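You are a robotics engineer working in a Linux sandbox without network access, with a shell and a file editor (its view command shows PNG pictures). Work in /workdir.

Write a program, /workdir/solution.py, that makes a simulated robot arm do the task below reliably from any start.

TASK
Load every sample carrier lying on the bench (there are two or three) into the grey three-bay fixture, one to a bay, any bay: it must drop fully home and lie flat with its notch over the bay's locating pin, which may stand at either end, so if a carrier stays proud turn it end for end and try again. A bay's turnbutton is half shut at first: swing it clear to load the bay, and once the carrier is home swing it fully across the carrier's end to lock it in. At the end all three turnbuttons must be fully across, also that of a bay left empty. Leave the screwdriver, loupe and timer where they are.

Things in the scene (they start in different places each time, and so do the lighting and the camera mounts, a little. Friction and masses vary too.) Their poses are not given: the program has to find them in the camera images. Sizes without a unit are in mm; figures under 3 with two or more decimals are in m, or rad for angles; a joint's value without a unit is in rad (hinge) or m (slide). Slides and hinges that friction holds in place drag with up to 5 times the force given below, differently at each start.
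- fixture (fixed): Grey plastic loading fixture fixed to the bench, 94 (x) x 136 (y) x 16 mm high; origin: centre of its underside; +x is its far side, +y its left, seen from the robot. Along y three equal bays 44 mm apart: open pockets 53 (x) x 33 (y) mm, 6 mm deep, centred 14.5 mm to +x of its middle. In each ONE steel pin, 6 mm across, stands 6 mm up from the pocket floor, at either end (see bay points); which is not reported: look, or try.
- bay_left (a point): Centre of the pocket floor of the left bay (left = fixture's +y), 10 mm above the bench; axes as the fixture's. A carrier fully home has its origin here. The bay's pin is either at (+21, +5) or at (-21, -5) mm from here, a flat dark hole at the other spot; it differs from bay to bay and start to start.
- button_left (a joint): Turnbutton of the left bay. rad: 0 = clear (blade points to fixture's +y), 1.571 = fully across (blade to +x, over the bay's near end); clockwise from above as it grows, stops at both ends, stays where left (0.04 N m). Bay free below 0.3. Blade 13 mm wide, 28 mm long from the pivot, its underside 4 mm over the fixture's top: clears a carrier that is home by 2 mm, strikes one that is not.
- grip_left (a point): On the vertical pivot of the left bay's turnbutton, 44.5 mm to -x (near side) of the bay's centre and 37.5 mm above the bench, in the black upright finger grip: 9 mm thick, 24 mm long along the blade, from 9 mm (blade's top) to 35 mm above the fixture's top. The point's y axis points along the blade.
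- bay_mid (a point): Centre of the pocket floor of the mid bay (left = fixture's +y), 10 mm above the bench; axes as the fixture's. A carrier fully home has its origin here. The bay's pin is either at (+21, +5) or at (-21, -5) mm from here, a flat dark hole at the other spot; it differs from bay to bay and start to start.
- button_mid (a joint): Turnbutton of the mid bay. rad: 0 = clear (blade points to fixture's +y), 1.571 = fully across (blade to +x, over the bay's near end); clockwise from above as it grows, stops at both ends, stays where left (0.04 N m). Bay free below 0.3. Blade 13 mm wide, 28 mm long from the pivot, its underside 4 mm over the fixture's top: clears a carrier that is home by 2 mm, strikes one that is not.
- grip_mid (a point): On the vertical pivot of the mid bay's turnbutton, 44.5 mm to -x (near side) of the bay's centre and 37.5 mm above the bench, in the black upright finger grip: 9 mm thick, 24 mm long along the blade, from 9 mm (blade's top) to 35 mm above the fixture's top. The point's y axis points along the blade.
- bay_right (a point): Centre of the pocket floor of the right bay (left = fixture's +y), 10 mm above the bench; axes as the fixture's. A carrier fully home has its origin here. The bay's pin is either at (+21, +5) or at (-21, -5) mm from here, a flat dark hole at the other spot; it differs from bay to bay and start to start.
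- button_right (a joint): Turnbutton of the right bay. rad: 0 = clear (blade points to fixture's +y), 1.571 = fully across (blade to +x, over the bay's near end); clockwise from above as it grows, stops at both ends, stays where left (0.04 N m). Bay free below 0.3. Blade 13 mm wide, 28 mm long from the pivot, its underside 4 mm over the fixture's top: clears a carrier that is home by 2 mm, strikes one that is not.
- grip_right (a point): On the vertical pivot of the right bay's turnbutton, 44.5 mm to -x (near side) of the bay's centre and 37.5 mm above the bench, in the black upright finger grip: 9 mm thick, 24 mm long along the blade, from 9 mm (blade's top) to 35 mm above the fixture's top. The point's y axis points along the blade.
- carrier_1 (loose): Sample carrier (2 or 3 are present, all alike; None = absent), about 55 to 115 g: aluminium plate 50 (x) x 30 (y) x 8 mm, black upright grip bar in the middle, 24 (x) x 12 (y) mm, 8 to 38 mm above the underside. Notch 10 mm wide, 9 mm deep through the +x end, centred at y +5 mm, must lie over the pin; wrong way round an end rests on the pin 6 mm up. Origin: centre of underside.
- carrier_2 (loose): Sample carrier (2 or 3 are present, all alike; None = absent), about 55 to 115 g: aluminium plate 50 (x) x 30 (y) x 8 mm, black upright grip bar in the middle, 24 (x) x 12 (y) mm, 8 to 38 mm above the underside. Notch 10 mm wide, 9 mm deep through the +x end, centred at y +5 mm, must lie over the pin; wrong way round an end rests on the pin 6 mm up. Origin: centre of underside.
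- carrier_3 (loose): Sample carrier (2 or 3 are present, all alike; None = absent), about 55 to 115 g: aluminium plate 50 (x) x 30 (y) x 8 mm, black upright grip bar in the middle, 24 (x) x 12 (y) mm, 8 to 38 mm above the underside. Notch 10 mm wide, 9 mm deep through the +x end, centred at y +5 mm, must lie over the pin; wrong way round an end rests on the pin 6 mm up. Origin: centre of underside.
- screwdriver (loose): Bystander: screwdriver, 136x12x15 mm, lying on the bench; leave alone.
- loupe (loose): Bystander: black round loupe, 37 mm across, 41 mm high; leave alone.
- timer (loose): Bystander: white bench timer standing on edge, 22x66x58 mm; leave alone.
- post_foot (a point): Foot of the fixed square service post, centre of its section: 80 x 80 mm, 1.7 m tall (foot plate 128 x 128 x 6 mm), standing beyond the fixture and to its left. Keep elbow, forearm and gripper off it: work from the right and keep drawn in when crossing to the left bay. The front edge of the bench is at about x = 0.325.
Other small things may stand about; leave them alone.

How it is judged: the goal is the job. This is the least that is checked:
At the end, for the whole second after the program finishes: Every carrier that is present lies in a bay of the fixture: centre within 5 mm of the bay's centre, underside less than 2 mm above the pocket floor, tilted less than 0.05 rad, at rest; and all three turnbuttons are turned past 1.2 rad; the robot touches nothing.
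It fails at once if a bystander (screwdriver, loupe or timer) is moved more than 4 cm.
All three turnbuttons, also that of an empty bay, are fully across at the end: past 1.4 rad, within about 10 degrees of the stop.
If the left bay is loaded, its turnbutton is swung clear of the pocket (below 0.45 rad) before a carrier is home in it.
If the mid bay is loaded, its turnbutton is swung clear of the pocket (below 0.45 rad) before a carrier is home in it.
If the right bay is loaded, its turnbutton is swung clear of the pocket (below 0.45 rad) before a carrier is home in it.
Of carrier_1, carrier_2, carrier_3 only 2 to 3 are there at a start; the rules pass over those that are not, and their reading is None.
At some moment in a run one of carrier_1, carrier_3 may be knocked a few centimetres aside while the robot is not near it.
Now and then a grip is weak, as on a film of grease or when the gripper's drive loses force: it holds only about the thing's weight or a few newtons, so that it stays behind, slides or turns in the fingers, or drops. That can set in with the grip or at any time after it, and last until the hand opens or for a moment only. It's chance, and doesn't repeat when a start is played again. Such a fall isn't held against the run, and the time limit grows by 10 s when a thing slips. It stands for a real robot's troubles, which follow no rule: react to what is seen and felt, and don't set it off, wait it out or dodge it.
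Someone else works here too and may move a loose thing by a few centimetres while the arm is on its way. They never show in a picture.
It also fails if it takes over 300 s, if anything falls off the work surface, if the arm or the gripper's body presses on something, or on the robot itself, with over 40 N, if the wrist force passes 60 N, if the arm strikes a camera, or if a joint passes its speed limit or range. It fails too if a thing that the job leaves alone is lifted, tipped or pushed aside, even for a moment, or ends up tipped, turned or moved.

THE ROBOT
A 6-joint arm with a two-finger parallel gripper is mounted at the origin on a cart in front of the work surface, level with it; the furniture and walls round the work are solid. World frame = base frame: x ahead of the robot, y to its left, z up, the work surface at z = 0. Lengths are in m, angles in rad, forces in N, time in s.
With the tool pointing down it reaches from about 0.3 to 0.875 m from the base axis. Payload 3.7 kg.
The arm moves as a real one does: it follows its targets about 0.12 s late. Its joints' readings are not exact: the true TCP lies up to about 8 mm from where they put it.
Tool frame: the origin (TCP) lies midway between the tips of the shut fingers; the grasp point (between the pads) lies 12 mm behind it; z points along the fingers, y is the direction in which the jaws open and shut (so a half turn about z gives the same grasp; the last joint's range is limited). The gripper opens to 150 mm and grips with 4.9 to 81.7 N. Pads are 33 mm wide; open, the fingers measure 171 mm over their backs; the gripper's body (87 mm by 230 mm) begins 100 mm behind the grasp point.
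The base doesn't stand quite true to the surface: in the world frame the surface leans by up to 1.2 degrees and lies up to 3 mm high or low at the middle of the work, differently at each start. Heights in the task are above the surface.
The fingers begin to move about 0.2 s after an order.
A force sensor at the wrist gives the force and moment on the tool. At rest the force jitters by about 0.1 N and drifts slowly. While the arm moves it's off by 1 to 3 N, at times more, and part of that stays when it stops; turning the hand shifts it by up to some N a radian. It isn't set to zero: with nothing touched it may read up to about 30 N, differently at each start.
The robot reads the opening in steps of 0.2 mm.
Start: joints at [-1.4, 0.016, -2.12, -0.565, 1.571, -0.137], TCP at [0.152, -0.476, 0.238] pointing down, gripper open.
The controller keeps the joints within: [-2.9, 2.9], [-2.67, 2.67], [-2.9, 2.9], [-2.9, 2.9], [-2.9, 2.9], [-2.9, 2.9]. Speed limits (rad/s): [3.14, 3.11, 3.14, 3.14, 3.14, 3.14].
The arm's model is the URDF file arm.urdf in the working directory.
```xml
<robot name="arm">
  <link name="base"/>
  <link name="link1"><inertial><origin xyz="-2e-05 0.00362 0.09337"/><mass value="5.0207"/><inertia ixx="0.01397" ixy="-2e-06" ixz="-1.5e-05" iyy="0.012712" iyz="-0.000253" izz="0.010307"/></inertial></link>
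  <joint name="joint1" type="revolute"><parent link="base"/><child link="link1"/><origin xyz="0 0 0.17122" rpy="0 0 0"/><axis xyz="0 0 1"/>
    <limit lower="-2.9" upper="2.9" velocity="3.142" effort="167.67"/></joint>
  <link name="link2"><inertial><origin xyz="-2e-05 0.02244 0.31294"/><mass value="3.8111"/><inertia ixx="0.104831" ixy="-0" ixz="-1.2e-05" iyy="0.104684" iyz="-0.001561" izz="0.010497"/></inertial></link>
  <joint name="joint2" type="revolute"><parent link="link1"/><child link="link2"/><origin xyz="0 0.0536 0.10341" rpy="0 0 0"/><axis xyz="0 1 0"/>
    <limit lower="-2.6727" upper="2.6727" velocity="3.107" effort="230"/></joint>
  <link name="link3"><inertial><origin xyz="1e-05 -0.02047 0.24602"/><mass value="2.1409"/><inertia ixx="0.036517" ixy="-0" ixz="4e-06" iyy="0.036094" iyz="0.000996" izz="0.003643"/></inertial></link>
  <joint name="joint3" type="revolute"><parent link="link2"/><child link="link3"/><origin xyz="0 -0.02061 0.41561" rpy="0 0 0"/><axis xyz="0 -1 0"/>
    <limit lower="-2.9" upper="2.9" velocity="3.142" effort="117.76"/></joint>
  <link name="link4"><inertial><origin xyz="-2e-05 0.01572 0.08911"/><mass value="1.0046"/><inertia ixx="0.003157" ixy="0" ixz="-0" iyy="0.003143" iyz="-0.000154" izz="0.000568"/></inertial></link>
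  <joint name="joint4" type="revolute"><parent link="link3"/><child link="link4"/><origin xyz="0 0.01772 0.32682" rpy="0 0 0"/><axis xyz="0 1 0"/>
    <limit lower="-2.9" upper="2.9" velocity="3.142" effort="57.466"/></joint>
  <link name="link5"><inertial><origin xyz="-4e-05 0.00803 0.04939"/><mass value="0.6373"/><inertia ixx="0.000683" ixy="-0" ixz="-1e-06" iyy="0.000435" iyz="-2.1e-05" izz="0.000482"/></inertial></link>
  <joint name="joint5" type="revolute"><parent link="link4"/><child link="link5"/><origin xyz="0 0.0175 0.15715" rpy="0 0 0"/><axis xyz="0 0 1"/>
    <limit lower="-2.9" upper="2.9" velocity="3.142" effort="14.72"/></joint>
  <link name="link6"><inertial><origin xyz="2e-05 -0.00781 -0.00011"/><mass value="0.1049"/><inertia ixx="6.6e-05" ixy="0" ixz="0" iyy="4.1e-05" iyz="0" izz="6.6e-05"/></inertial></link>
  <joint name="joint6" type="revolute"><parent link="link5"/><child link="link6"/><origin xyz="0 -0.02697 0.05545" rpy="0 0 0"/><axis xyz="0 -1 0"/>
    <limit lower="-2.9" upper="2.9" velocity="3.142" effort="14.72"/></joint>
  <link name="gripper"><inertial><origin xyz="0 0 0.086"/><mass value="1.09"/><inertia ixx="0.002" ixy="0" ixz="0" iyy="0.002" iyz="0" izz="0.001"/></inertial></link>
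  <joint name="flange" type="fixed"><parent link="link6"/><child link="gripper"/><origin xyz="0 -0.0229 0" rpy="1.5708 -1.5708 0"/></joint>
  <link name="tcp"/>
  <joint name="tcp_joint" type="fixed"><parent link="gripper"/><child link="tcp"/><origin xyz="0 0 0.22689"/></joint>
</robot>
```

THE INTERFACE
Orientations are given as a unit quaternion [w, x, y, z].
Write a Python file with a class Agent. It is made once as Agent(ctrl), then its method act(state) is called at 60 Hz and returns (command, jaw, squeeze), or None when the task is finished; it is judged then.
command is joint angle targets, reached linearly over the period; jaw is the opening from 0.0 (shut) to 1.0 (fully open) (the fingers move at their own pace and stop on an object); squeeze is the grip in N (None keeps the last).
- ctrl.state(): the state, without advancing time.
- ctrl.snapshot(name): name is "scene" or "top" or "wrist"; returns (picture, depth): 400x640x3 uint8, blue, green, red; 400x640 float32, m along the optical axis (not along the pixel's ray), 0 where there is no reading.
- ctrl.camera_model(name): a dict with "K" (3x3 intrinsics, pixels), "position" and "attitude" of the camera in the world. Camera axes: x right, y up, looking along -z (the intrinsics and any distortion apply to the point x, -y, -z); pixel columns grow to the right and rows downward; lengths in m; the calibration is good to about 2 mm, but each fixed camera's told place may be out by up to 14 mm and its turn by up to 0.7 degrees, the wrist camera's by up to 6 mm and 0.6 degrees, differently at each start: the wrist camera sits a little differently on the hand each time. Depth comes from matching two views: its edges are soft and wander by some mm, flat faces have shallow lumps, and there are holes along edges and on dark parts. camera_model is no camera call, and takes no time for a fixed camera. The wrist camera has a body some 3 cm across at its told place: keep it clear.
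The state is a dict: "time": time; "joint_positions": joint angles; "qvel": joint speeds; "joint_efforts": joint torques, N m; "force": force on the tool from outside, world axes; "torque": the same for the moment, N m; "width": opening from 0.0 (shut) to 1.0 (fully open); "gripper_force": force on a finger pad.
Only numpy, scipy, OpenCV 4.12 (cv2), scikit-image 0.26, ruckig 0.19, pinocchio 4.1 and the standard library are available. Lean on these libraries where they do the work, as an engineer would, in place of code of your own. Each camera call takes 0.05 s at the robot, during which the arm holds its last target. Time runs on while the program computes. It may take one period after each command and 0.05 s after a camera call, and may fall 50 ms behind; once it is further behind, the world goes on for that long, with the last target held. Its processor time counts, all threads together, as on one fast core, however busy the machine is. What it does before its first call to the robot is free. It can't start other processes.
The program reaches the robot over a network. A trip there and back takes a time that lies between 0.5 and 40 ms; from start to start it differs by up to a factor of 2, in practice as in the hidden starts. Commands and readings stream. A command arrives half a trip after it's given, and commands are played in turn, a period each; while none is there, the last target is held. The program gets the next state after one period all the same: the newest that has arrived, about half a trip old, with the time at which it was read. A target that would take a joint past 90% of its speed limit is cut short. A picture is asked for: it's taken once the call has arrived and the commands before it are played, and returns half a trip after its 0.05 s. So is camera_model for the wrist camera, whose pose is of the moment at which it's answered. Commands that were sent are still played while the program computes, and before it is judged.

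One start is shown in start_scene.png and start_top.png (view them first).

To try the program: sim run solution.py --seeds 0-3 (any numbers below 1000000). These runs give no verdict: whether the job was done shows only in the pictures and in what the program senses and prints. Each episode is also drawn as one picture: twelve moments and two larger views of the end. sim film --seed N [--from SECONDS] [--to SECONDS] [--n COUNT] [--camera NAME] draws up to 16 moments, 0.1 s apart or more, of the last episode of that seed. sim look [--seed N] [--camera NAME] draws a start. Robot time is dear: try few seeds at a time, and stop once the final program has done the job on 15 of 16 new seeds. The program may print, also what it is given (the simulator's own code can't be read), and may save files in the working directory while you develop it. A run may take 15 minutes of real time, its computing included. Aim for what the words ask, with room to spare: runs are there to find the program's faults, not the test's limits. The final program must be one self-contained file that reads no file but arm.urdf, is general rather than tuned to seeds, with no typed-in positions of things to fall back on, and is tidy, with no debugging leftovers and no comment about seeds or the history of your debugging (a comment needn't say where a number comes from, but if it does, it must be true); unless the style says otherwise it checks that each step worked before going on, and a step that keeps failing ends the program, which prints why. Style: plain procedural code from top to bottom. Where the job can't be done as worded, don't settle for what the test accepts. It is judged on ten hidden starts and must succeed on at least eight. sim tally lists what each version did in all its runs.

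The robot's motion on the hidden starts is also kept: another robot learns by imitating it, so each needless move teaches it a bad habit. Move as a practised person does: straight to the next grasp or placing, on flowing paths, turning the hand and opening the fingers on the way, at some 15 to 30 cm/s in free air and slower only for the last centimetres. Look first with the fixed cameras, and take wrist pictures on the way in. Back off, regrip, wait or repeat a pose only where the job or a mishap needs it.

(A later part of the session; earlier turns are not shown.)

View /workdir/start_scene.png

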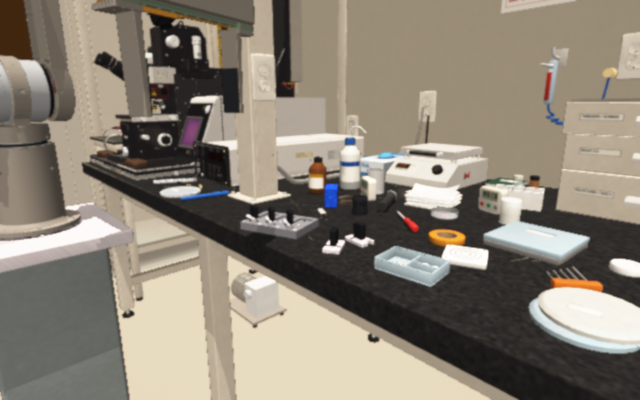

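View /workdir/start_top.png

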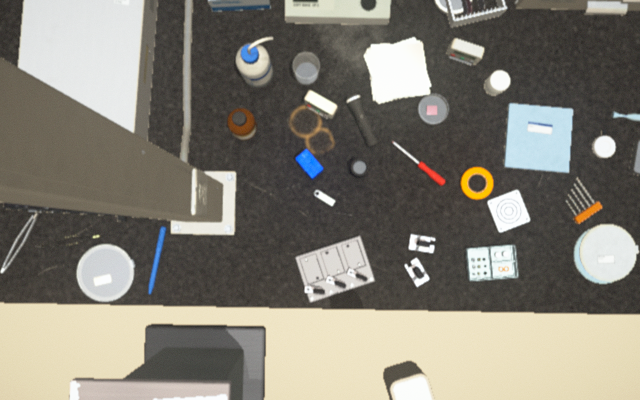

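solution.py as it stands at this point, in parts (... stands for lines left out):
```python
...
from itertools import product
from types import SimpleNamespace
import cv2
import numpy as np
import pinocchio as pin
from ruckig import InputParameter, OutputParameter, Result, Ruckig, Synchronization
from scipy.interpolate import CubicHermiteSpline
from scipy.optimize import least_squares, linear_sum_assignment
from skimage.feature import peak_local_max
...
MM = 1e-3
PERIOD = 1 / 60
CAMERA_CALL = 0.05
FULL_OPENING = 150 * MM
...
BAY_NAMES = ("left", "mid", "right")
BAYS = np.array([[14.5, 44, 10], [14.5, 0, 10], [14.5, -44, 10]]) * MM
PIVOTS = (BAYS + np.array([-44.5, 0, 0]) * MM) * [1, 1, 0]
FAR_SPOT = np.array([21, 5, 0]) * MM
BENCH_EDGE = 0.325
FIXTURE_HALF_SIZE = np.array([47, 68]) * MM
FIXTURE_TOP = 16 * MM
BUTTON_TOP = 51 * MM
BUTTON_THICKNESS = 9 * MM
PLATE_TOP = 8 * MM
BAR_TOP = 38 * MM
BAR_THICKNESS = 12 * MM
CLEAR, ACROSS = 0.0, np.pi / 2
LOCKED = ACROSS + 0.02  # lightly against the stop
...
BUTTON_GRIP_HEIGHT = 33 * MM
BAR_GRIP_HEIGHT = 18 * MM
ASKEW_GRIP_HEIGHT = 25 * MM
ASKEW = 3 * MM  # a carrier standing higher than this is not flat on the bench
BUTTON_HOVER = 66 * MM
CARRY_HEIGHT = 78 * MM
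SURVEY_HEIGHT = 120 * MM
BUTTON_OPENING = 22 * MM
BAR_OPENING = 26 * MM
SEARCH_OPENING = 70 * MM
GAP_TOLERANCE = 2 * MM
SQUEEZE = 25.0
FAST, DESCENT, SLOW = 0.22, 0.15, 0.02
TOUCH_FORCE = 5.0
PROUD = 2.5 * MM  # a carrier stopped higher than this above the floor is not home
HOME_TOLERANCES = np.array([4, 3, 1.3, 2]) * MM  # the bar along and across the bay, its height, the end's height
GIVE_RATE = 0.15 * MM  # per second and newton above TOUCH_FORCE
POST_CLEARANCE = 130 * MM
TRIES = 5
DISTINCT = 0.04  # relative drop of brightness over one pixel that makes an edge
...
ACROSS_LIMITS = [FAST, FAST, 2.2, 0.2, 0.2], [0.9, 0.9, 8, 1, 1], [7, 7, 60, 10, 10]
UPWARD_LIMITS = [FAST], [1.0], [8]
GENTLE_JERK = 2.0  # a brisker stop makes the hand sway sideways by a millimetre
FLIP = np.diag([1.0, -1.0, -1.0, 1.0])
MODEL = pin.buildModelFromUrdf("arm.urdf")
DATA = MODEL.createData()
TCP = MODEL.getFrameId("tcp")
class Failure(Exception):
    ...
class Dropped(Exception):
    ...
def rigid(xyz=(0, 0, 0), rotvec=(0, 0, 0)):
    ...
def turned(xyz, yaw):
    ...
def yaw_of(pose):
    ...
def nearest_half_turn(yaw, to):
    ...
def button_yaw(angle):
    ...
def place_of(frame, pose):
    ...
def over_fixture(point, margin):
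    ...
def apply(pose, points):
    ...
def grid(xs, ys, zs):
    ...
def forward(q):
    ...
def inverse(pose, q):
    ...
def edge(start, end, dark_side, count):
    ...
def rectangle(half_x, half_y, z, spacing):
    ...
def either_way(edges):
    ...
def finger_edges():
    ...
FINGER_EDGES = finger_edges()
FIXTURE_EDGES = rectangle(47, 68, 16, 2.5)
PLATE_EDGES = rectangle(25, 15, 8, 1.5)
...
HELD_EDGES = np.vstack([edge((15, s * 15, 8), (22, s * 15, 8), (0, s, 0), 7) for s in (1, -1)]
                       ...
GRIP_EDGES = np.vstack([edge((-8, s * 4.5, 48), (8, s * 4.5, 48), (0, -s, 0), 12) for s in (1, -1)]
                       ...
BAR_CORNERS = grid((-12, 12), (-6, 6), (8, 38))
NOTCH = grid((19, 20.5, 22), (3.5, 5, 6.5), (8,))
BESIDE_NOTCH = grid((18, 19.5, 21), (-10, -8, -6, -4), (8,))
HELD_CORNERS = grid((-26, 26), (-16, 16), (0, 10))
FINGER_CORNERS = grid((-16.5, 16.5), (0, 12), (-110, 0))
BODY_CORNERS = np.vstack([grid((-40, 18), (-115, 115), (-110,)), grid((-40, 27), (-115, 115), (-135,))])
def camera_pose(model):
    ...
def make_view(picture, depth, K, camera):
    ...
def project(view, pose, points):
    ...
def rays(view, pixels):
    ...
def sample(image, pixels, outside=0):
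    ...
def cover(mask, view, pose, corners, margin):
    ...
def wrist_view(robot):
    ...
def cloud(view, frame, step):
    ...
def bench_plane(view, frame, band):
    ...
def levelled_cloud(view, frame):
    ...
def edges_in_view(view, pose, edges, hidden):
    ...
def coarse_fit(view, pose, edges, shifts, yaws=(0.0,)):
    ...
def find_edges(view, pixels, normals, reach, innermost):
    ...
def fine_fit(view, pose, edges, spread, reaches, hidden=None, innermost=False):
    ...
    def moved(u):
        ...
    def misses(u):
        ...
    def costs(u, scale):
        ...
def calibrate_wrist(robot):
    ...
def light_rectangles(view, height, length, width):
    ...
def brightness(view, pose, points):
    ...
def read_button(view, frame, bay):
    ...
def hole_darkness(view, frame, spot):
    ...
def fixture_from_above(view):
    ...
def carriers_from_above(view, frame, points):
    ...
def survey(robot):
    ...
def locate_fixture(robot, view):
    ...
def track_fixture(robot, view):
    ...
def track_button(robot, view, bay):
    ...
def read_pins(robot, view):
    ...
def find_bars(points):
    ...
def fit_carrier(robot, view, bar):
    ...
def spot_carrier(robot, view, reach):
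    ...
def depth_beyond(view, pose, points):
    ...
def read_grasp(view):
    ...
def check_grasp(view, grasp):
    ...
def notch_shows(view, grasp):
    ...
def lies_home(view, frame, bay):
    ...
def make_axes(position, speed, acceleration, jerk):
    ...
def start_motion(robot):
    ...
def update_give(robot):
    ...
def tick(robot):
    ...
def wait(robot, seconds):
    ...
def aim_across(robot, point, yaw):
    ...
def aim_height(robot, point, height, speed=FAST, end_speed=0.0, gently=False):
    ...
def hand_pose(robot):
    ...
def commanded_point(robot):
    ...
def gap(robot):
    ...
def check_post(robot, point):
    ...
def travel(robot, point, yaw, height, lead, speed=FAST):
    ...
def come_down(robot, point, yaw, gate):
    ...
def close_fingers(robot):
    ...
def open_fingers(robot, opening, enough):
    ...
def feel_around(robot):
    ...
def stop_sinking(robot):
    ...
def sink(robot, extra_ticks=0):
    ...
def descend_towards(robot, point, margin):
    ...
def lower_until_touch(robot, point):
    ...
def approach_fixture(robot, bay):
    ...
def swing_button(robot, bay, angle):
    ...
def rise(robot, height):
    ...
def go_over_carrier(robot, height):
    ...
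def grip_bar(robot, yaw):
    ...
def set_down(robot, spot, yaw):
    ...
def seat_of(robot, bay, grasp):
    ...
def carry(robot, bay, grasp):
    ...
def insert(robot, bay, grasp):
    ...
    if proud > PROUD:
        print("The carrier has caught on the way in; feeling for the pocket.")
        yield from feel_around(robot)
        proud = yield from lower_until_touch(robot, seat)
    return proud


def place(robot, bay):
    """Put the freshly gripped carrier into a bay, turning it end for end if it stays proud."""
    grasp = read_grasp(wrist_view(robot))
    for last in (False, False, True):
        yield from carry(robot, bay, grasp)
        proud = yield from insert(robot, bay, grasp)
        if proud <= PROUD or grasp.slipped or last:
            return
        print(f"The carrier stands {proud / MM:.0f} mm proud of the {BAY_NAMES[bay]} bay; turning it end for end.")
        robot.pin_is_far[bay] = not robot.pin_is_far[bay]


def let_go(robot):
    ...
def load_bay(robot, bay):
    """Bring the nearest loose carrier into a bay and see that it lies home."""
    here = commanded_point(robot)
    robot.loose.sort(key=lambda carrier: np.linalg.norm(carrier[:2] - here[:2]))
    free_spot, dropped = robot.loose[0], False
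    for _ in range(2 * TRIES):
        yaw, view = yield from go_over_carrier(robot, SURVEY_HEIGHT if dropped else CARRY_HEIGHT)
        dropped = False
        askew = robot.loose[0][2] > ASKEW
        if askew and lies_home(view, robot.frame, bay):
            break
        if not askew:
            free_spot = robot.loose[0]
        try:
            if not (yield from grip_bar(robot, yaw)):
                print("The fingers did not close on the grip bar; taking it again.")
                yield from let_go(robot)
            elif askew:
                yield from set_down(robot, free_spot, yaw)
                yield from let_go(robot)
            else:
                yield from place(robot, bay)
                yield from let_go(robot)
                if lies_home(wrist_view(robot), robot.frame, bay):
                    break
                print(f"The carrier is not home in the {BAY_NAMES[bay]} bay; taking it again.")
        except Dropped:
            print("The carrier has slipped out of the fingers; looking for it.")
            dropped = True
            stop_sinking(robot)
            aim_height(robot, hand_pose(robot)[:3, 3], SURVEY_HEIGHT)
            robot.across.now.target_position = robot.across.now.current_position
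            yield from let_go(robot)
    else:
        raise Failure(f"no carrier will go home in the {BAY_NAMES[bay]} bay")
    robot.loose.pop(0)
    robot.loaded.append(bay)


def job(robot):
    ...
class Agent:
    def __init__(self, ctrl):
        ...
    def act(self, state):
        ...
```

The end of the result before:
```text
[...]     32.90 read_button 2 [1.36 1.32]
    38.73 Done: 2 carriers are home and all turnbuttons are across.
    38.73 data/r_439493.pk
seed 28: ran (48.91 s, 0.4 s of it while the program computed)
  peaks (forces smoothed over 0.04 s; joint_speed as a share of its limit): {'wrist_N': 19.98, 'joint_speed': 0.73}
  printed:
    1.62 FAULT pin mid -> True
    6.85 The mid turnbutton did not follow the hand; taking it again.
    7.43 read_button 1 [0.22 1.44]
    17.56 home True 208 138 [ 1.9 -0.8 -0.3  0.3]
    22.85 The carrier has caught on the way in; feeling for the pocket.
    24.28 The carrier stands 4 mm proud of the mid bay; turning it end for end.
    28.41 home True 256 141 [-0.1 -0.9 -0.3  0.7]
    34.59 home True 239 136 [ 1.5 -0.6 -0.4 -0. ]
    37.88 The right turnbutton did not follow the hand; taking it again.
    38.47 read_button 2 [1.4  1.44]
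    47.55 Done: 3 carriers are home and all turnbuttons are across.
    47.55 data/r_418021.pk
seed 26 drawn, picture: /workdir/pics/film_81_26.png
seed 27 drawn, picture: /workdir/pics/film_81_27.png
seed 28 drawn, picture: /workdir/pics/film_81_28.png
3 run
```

```bash
cd /workdir && cat > dev/e10.py <<'EOF'
exec(open('dev/ed.py').read())
rep('''def place(robot, bay):
    """Put the freshly gripped carrier into a bay, turning it end for end if it stays proud."""
    grasp = read_grasp(wrist_view(robot))
''','''def place(robot, bay, grasp):
    """Put the held carrier into a bay, turning it end for end if it stays proud."""
''')
rep('''                yield from place(robot, bay)
''','''                grasp = read_grasp(wrist_view(robot))
                yield from place(robot, bay, grasp)
''')
rep('''bay; taking it again.")
        except''','''bay; taking it again.")
                if not grasp.slipped:  # it may have tilted on the pin unfelt
                    robot.pin_is_far[bay] = not robot.pin_is_far[bay]
        except''')
save()
EOF
python dev/e10.py; python - <<'EOF'
import ast,re
s=open('/workdir/solution.py').read();t=ast.parse(s)
names=[n.name for n in t.body if isinstance(n,(ast.FunctionDef,ast.ClassDef))]+[x.id for n in t.body if isinstance(n,ast.Assign) for g in n.targets for x in ast.walk(g) if isinstance(x,ast.Name)]+[a.asname or a.name for n in t.body if isinstance(n,(ast.Import,ast.ImportFrom)) for a in n.names]
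print([n for n in names if len(re.findall(r'\b%s\b'%n,s))<2], max(map(len,s.splitlines())))
EOF
grep -n "print(" solution.py | cut -c1-140; sim run solution.py --seeds 100-107 2>&1 | cut -c1-260
```

```text
['Agent'] 118
569:        print(f"The carrier has slipped {sag / MM:.0f} mm in the fingers.")
797:        print(f"The {BAY_NAMES[bay]} turnbutton did not follow the hand; taking it again.")
886:        print("The carrier has caught on the way in; feeling for the pocket.")
899:        print(f"The carrier stands {proud / MM:.0f} mm proud of the {BAY_NAMES[bay]} bay; turning it end for end.")
925:                print("The fingers did not close on the grip bar; taking it again.")
936:                print(f"The carrier is not home in the {BAY_NAMES[bay]} bay; taking it again.")
940:            print("The carrier has slipped out of the fingers; looking for it.")
965:    print(f"Done: {len(bays)} carriers are home and all turnbuttons are across.")
978:            print(f"Stopped: {failure}.")
seed 100: ran (39.58 s, 0.25 s of it while the program computed)
  peaks (forces smoothed over 0.04 s; joint_speed as a share of its limit): {'wrist_N': 15.76, 'joint_speed': 0.72}; upsets: ['carrier_3 knocked at 12.1 s']
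  printed:
    Done: 3 carriers are home and all turnbuttons are across.
seed 101: ran (40.67 s, 0.52 s of it while the program computed)
  peaks (forces smoothed over 0.04 s; joint_speed as a share of its limit): {'wrist_N': 20.1, 'joint_speed': 0.72}
  printed:
    Done: 3 carriers are home and all turnbuttons are across.
seed 102: ran (41.15 s, 0.45 s of it while the program computed)
  peaks (forces smoothed over 0.04 s; joint_speed as a share of its limit): {'wrist_N': 19.54, 'joint_speed': 0.73}; upsets: ['carrier_1 was moved 26 mm at 1.4 s', 'carrier_3 knocked at 14.2 s']
  printed:
    Done: 3 carriers are home and all turnbuttons are across.
seed 103: ran (29.71 s, 0.35 s of it while the program computed)
  peaks (forces smoothed over 0.04 s; joint_speed as a share of its limit): {'wrist_N': 14.99, 'joint_speed': 0.7}; upsets: ['carrier_1 was moved 18 mm at 1.2 s']
  printed:
    Done: 2 carriers are home and all turnbuttons are across.
seed 104: ran (29.49 s, 0.47 s of it while the program computed)
  peaks (forces smoothed over 0.04 s; joint_speed as a share of its limit): {'wrist_N': 21.98, 'joint_speed': 0.7}
  printed:
    The carrier has slipped 3 mm in the fingers.
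    Done: 2 carriers are home and all turnbuttons are across.
seed 105: ran (40.43 s, 0.38 s of it while the program computed)
  peaks (forces smoothed over 0.04 s; joint_speed as a share of its limit): {'wrist_N': 19.06, 'joint_speed': 0.75}; upsets: ['carrier_1 was moved 29 mm at 2.2 s']
  printed:
    Done: 3 carriers are home and all turnbuttons are across.
seed 106: ran (30.2 s, 0.44 s of it while the program computed)
  peaks (forces smoothed over 0.04 s; joint_speed as a share of its limit): {'wrist_N': 19.93, 'joint_speed': 0.72}
  printed:
    Done: 2 carriers are home and all turnbuttons are across.
seed 107: ran (39.93 s, 0.46 s of it while the program computed)
  peaks (forces smoothed over 0.04 s; joint_speed as a share of its limit): {'wrist_N': 11.05, 'joint_speed': 0.7}
  printed:
    Done: 3 carriers are home and all turnbuttons are across.
seed 100 drawn, picture: /workdir/pics/film_89_100.png
seed 101 drawn, picture: /workdir/pics/film_89_101.png
seed 102 drawn, picture: /workdir/pics/film_89_102.png
seed 103 drawn, picture: /workdir/pics/film_89_103.png
seed 104 drawn, picture: /workdir/pics/film_89_104.png
seed 105 drawn, picture: /workdir/pics/film_89_105.png
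seed 106 drawn, picture: /workdir/pics/film_89_106.png
seed 107 drawn, picture: /workdir/pics/film_89_107.png
8 run
```

```bash
cd /workdir && cat > dev/ends.py <<'EOF'
import sys,glob,cv2,numpy as np
T=[]
for s in range(int(sys.argv[1]),int(sys.argv[2])+1):
    im=cv2.imread(sorted(glob.glob(f'pics/film_*_{s}.png'))[-1])
    w=cv2.resize(im[850:1040,110:370],None,fx=2,fy=2,interpolation=cv2.INTER_CUBIC)
    t=cv2.resize(im[760:1060,790:1150],(456,380))
    x=np.hstack([w,t]);x=(255*(x/255.)**.8).astype(np.uint8);cv2.putText(x,str(s),(5,25),0,.8,(0,255,255),2);T.append(x)
cv2.imwrite('pics/ends.png',np.vstack([np.hstack(T[i:i+2]) for i in range(0,len(T),2)]))
EOF
python dev/ends.py 100 107
```

View /workdir/pics/ends.png

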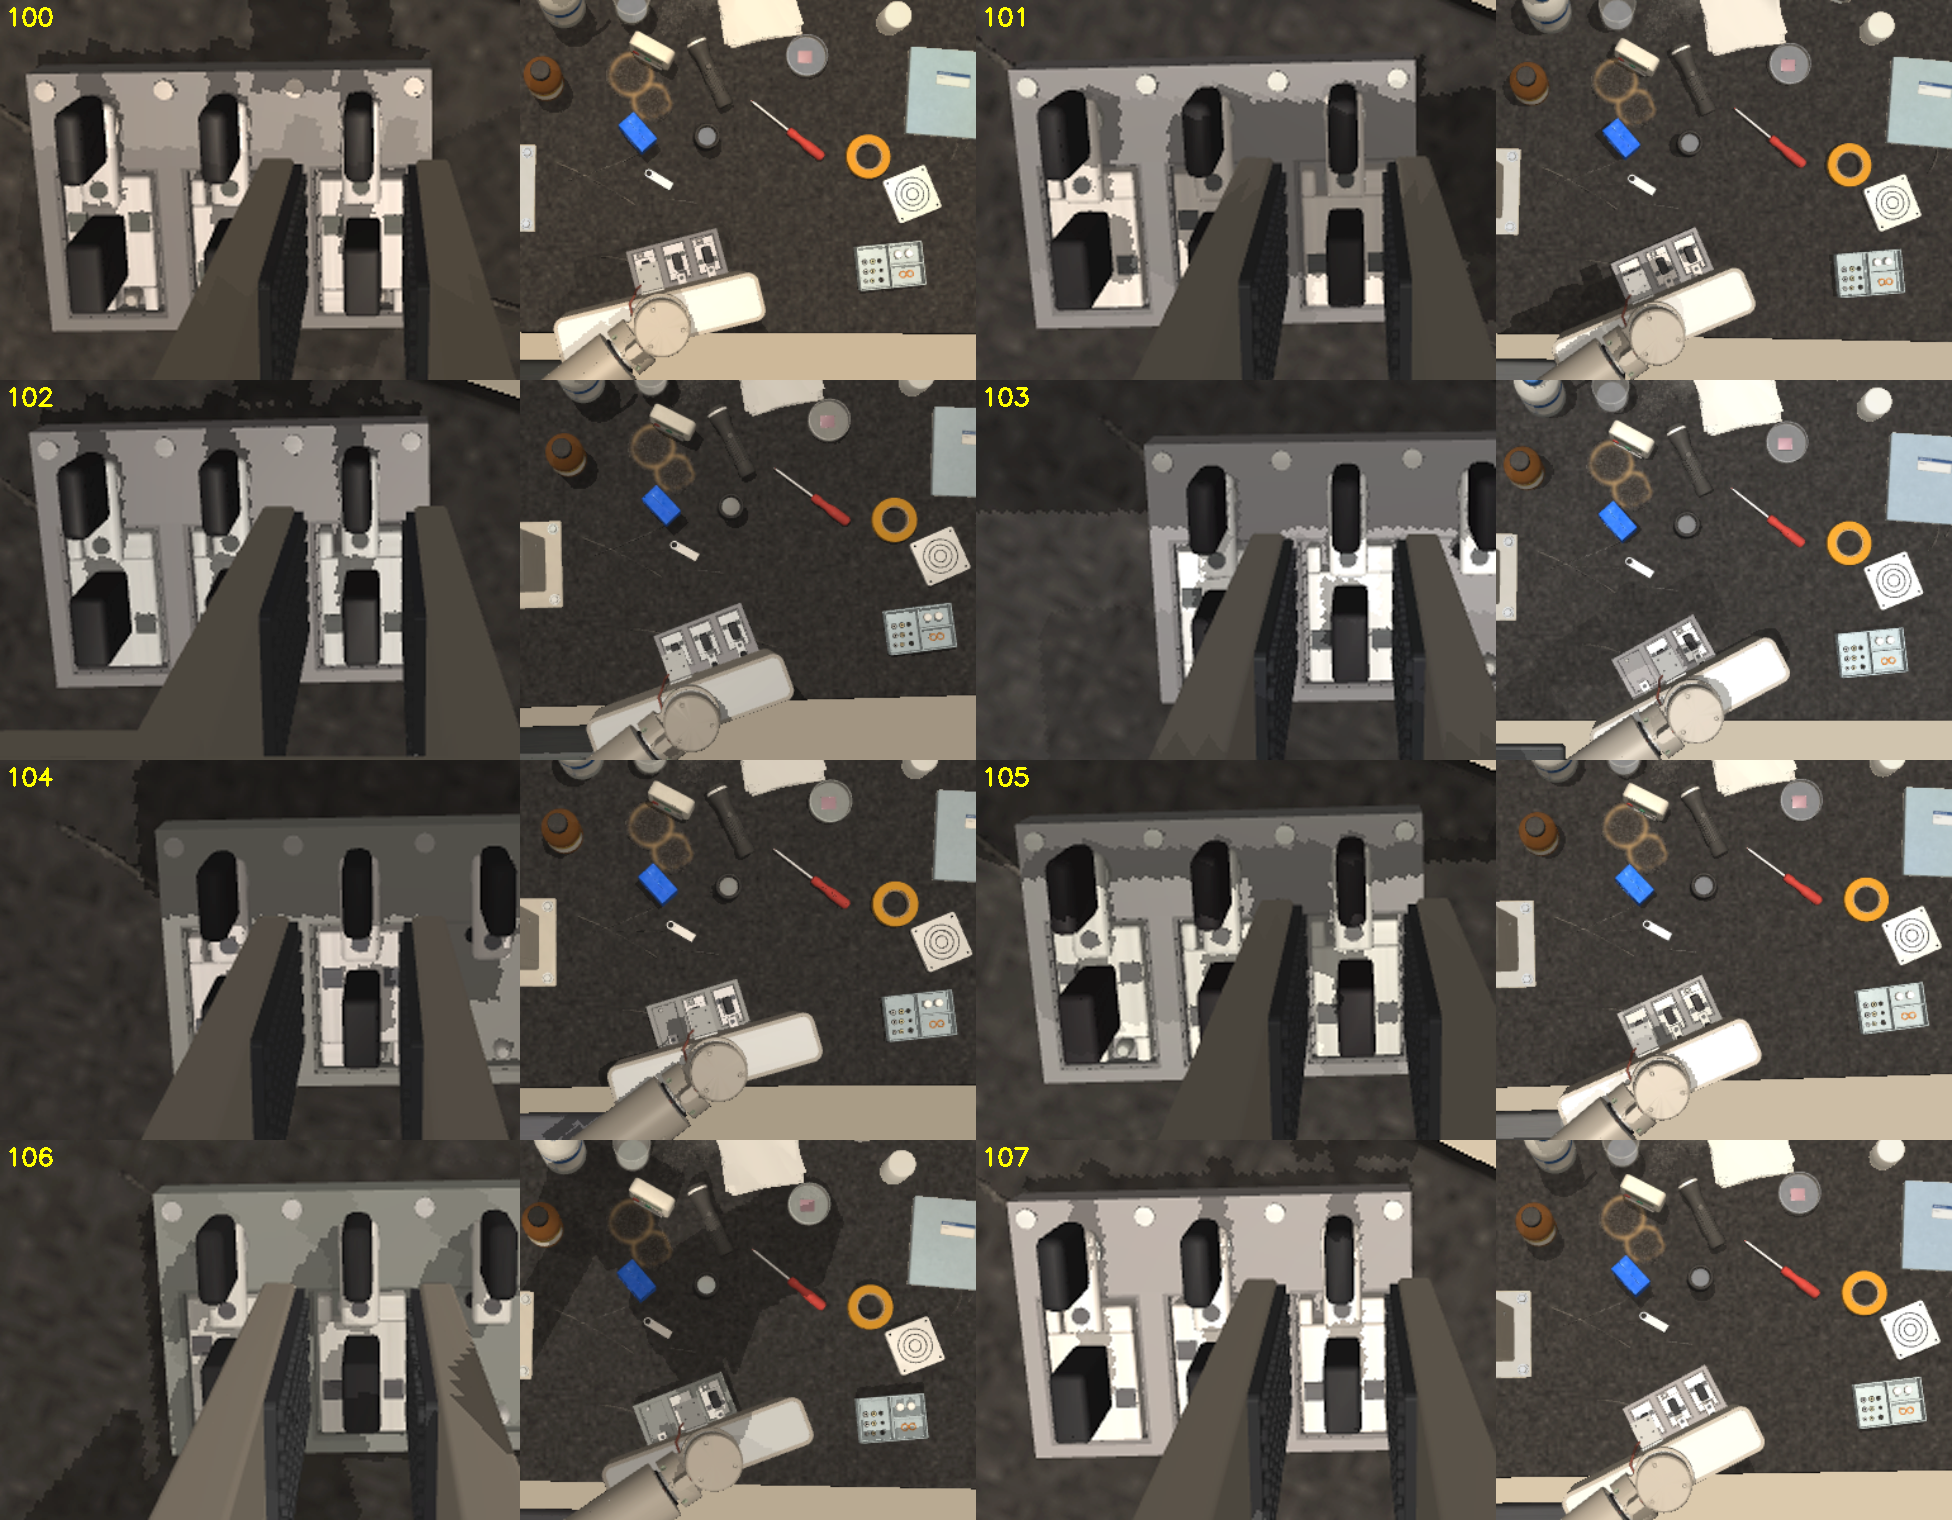

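```bash
cd /workdir && sim tally | tail -3 | cut -c1-220; ls pics/film_*_1[01][0-9].png | tr '\n' ' '; echo; if ls pics/film_*_108.png >/dev/null 2>&1; then echo "already run"; else sim run solution.py --seeds 108-115 2>&1 | grep -v drawn | cut -c1-260; fi; python dev/ends.py 108 115
```

```text
version 9, dev/faulty.py: 4 runs, on seeds 22-25; peak wrist force 36 N, highest fall 35 mm, largest shift of a thing to be left alone 0 mm
version 10, dev/faulty2.py: 3 runs, on seeds 26-28; peak wrist force 26 N, highest fall 1 mm, largest shift of a thing to be left alone 0 mm
version 11, solution.py as it stands: 8 runs, on seeds 100-107; peak wrist force 22 N, highest fall 0 mm, largest shift of a thing to be left alone 0 mm
pics/film_89_100.png pics/film_89_101.png pics/film_89_102.png pics/film_89_103.png pics/film_89_104.png pics/film_89_105.png pics/film_89_106.png pics/film_89_107.png 
seed 108: ran (30.28 s, 0.63 s of it while the program computed)
  peaks (forces smoothed over 0.04 s; joint_speed as a share of its limit): {'wrist_N': 13.91, 'joint_speed': 0.72}; upsets: ['carrier_2 was moved 27 mm at 2.0 s']
  printed:
    Done: 2 carriers are home and all turnbuttons are across.
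seed 109: ran (30.58 s, 0.8 s of it while the program computed)
  peaks (forces smoothed over 0.04 s; joint_speed as a share of its limit): {'wrist_N': 17.09, 'joint_speed': 0.7}
  printed:
    Done: 2 carriers are home and all turnbuttons are across.
seed 110: ran (29.57 s, 0.27 s of it while the program computed)
  peaks (forces smoothed over 0.04 s; joint_speed as a share of its limit): {'wrist_N': 15.18, 'joint_speed': 0.74}
  printed:
    Done: 2 carriers are home and all turnbuttons are across.
seed 111: ran (38.87 s, 0.63 s of it while the program computed)
  peaks (forces smoothed over 0.04 s; joint_speed as a share of its limit): {'wrist_N': 15.44, 'joint_speed': 0.73}; upsets: ['carrier_1 knocked at 16.4 s']
  printed:
    Done: 3 carriers are home and all turnbuttons are across.
seed 112: ran (29.95 s, 0.22 s of it while the program computed)
  peaks (forces smoothed over 0.04 s; joint_speed as a share of its limit): {'wrist_N': 19.14, 'joint_speed': 0.73}
  printed:
    Done: 2 carriers are home and all turnbuttons are across.
seed 113: ran (38.79 s, 0.45 s of it while the program computed)
  peaks (forces smoothed over 0.04 s; joint_speed as a share of its limit): {'wrist_N': 14.98, 'joint_speed': 0.71}
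  printed:
    Done: 3 carriers are home and all turnbuttons are across.
seed 114: ran (39.78 s, 0.48 s of it while the program computed)
  peaks (forces smoothed over 0.04 s; joint_speed as a share of its limit): {'wrist_N': 23.12, 'joint_speed': 0.72}; upsets: ['carrier_1 knocked at 17.1 s']
  printed:
    Done: 3 carriers are home and all turnbuttons are across.
seed 115: ran (38.5 s, 0.4 s of it while the program computed)
  peaks (forces smoothed over 0.04 s; joint_speed as a share of its limit): {'wrist_N': 26.07, 'joint_speed': 0.77}
  printed:
    Done: 3 carriers are home and all turnbuttons are across.
8 run
```

View /workdir/pics/ends.png

```bash
cd /workdir && sim tally | tail -2 | cut -c1-220; grep -n "open(\|pickle\|seed\|debug" solution.py; wc -l solution.py
```

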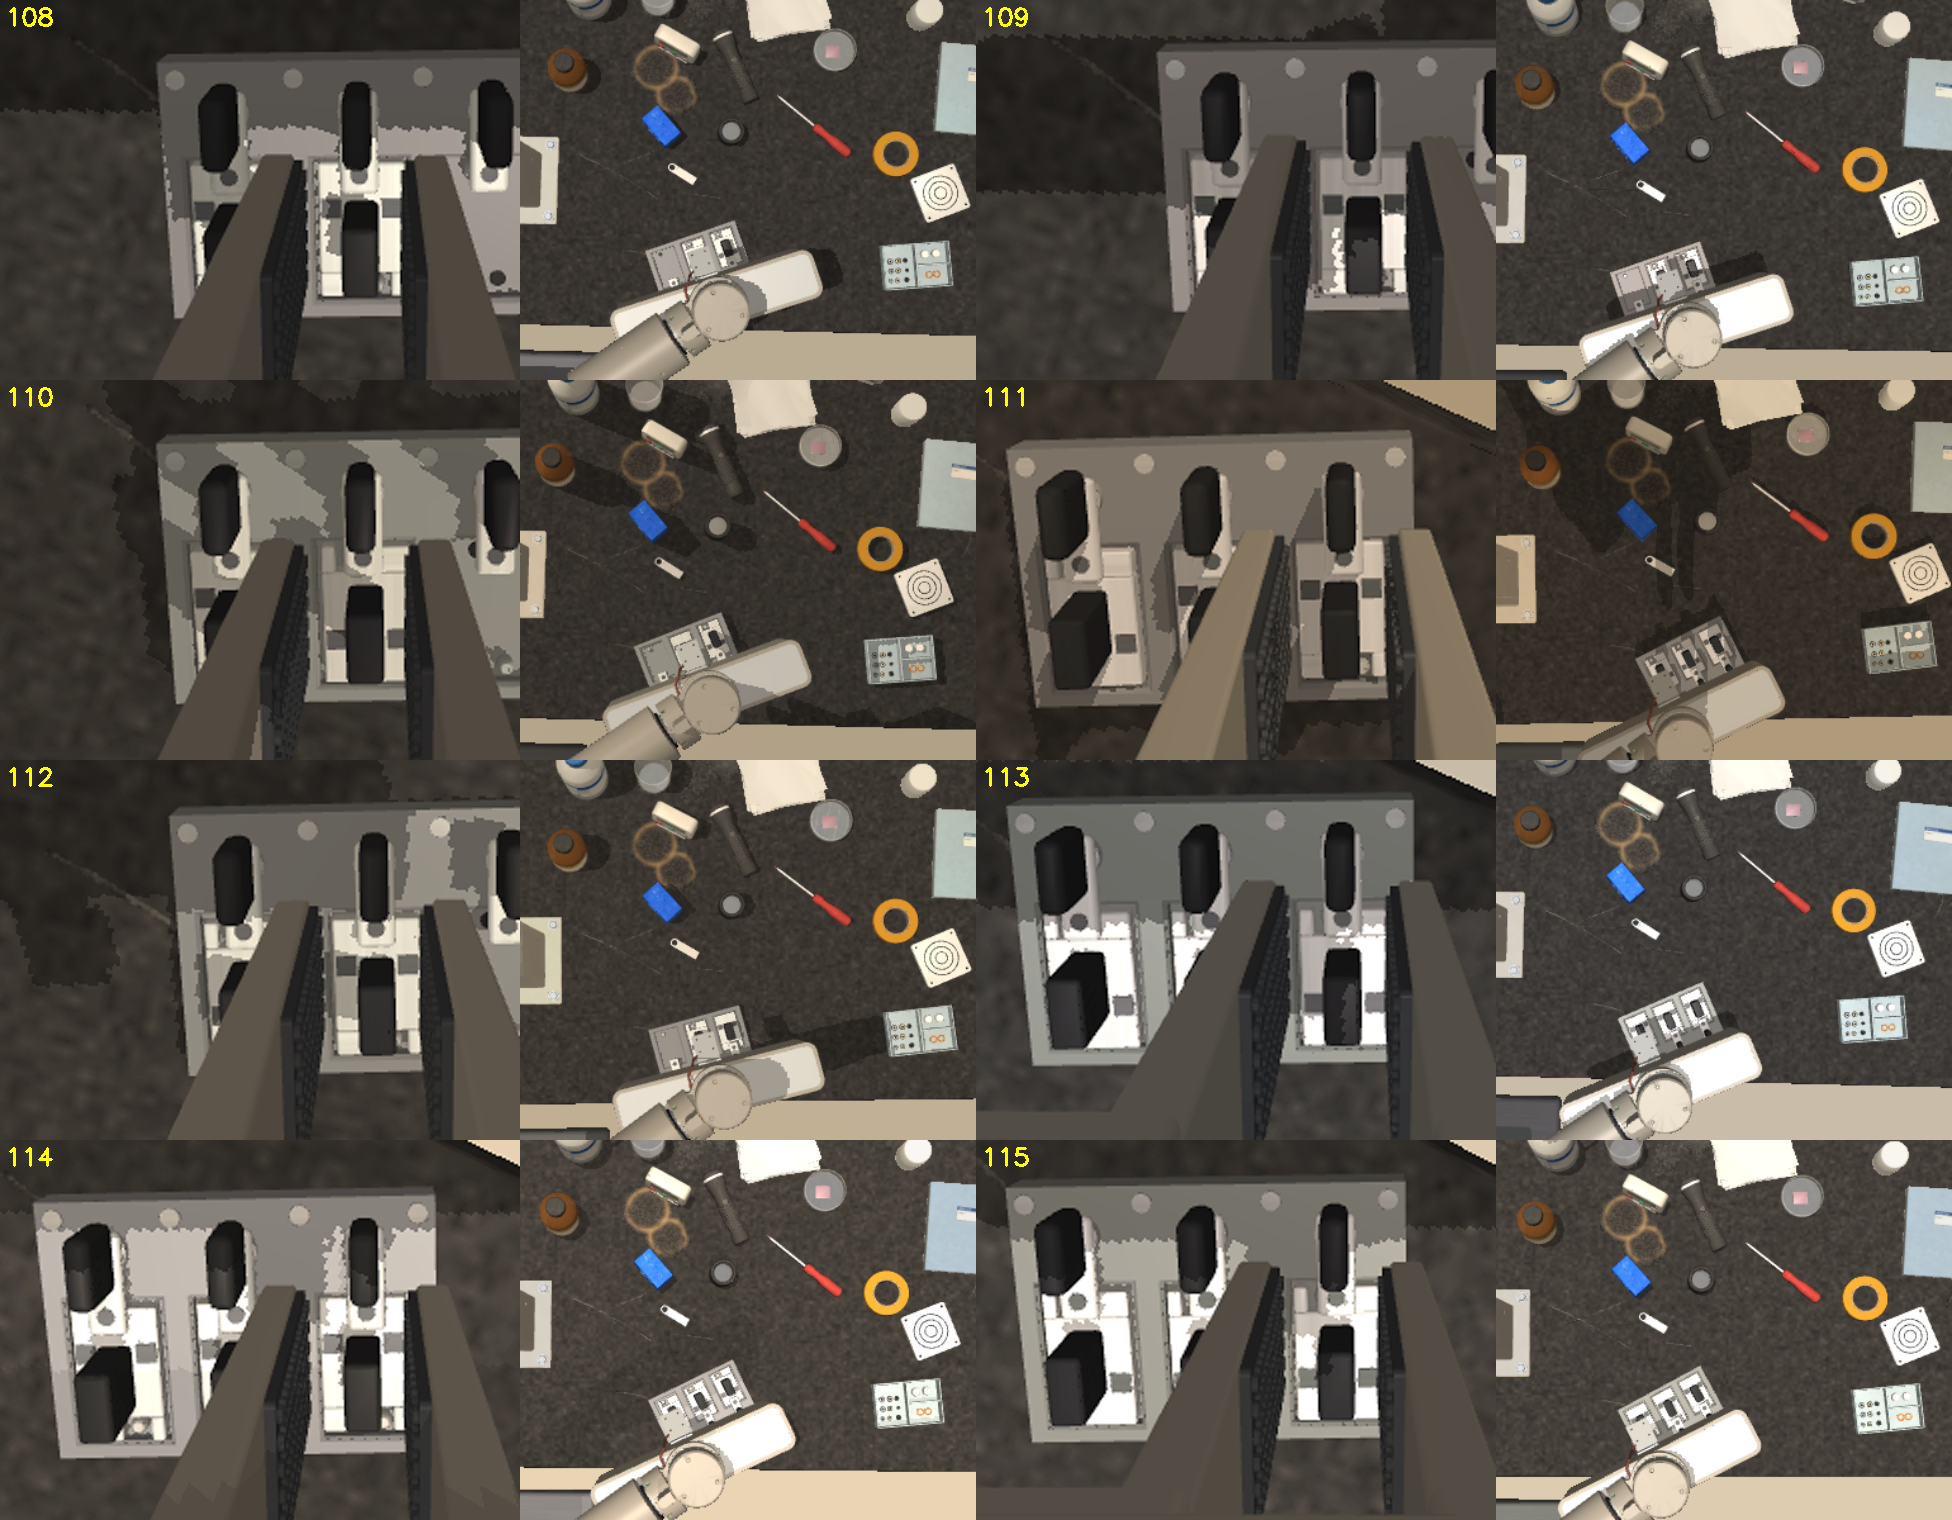

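```text
version 10, dev/faulty2.py: 3 runs, on seeds 26-28; peak wrist force 26 N, highest fall 1 mm, largest shift of a thing to be left alone 0 mm
version 11, solution.py as it stands: 16 runs, on seeds 100-115; peak wrist force 26 N, highest fall 0 mm, largest shift of a thing to be left alone 0 mm
979 solution.py
```

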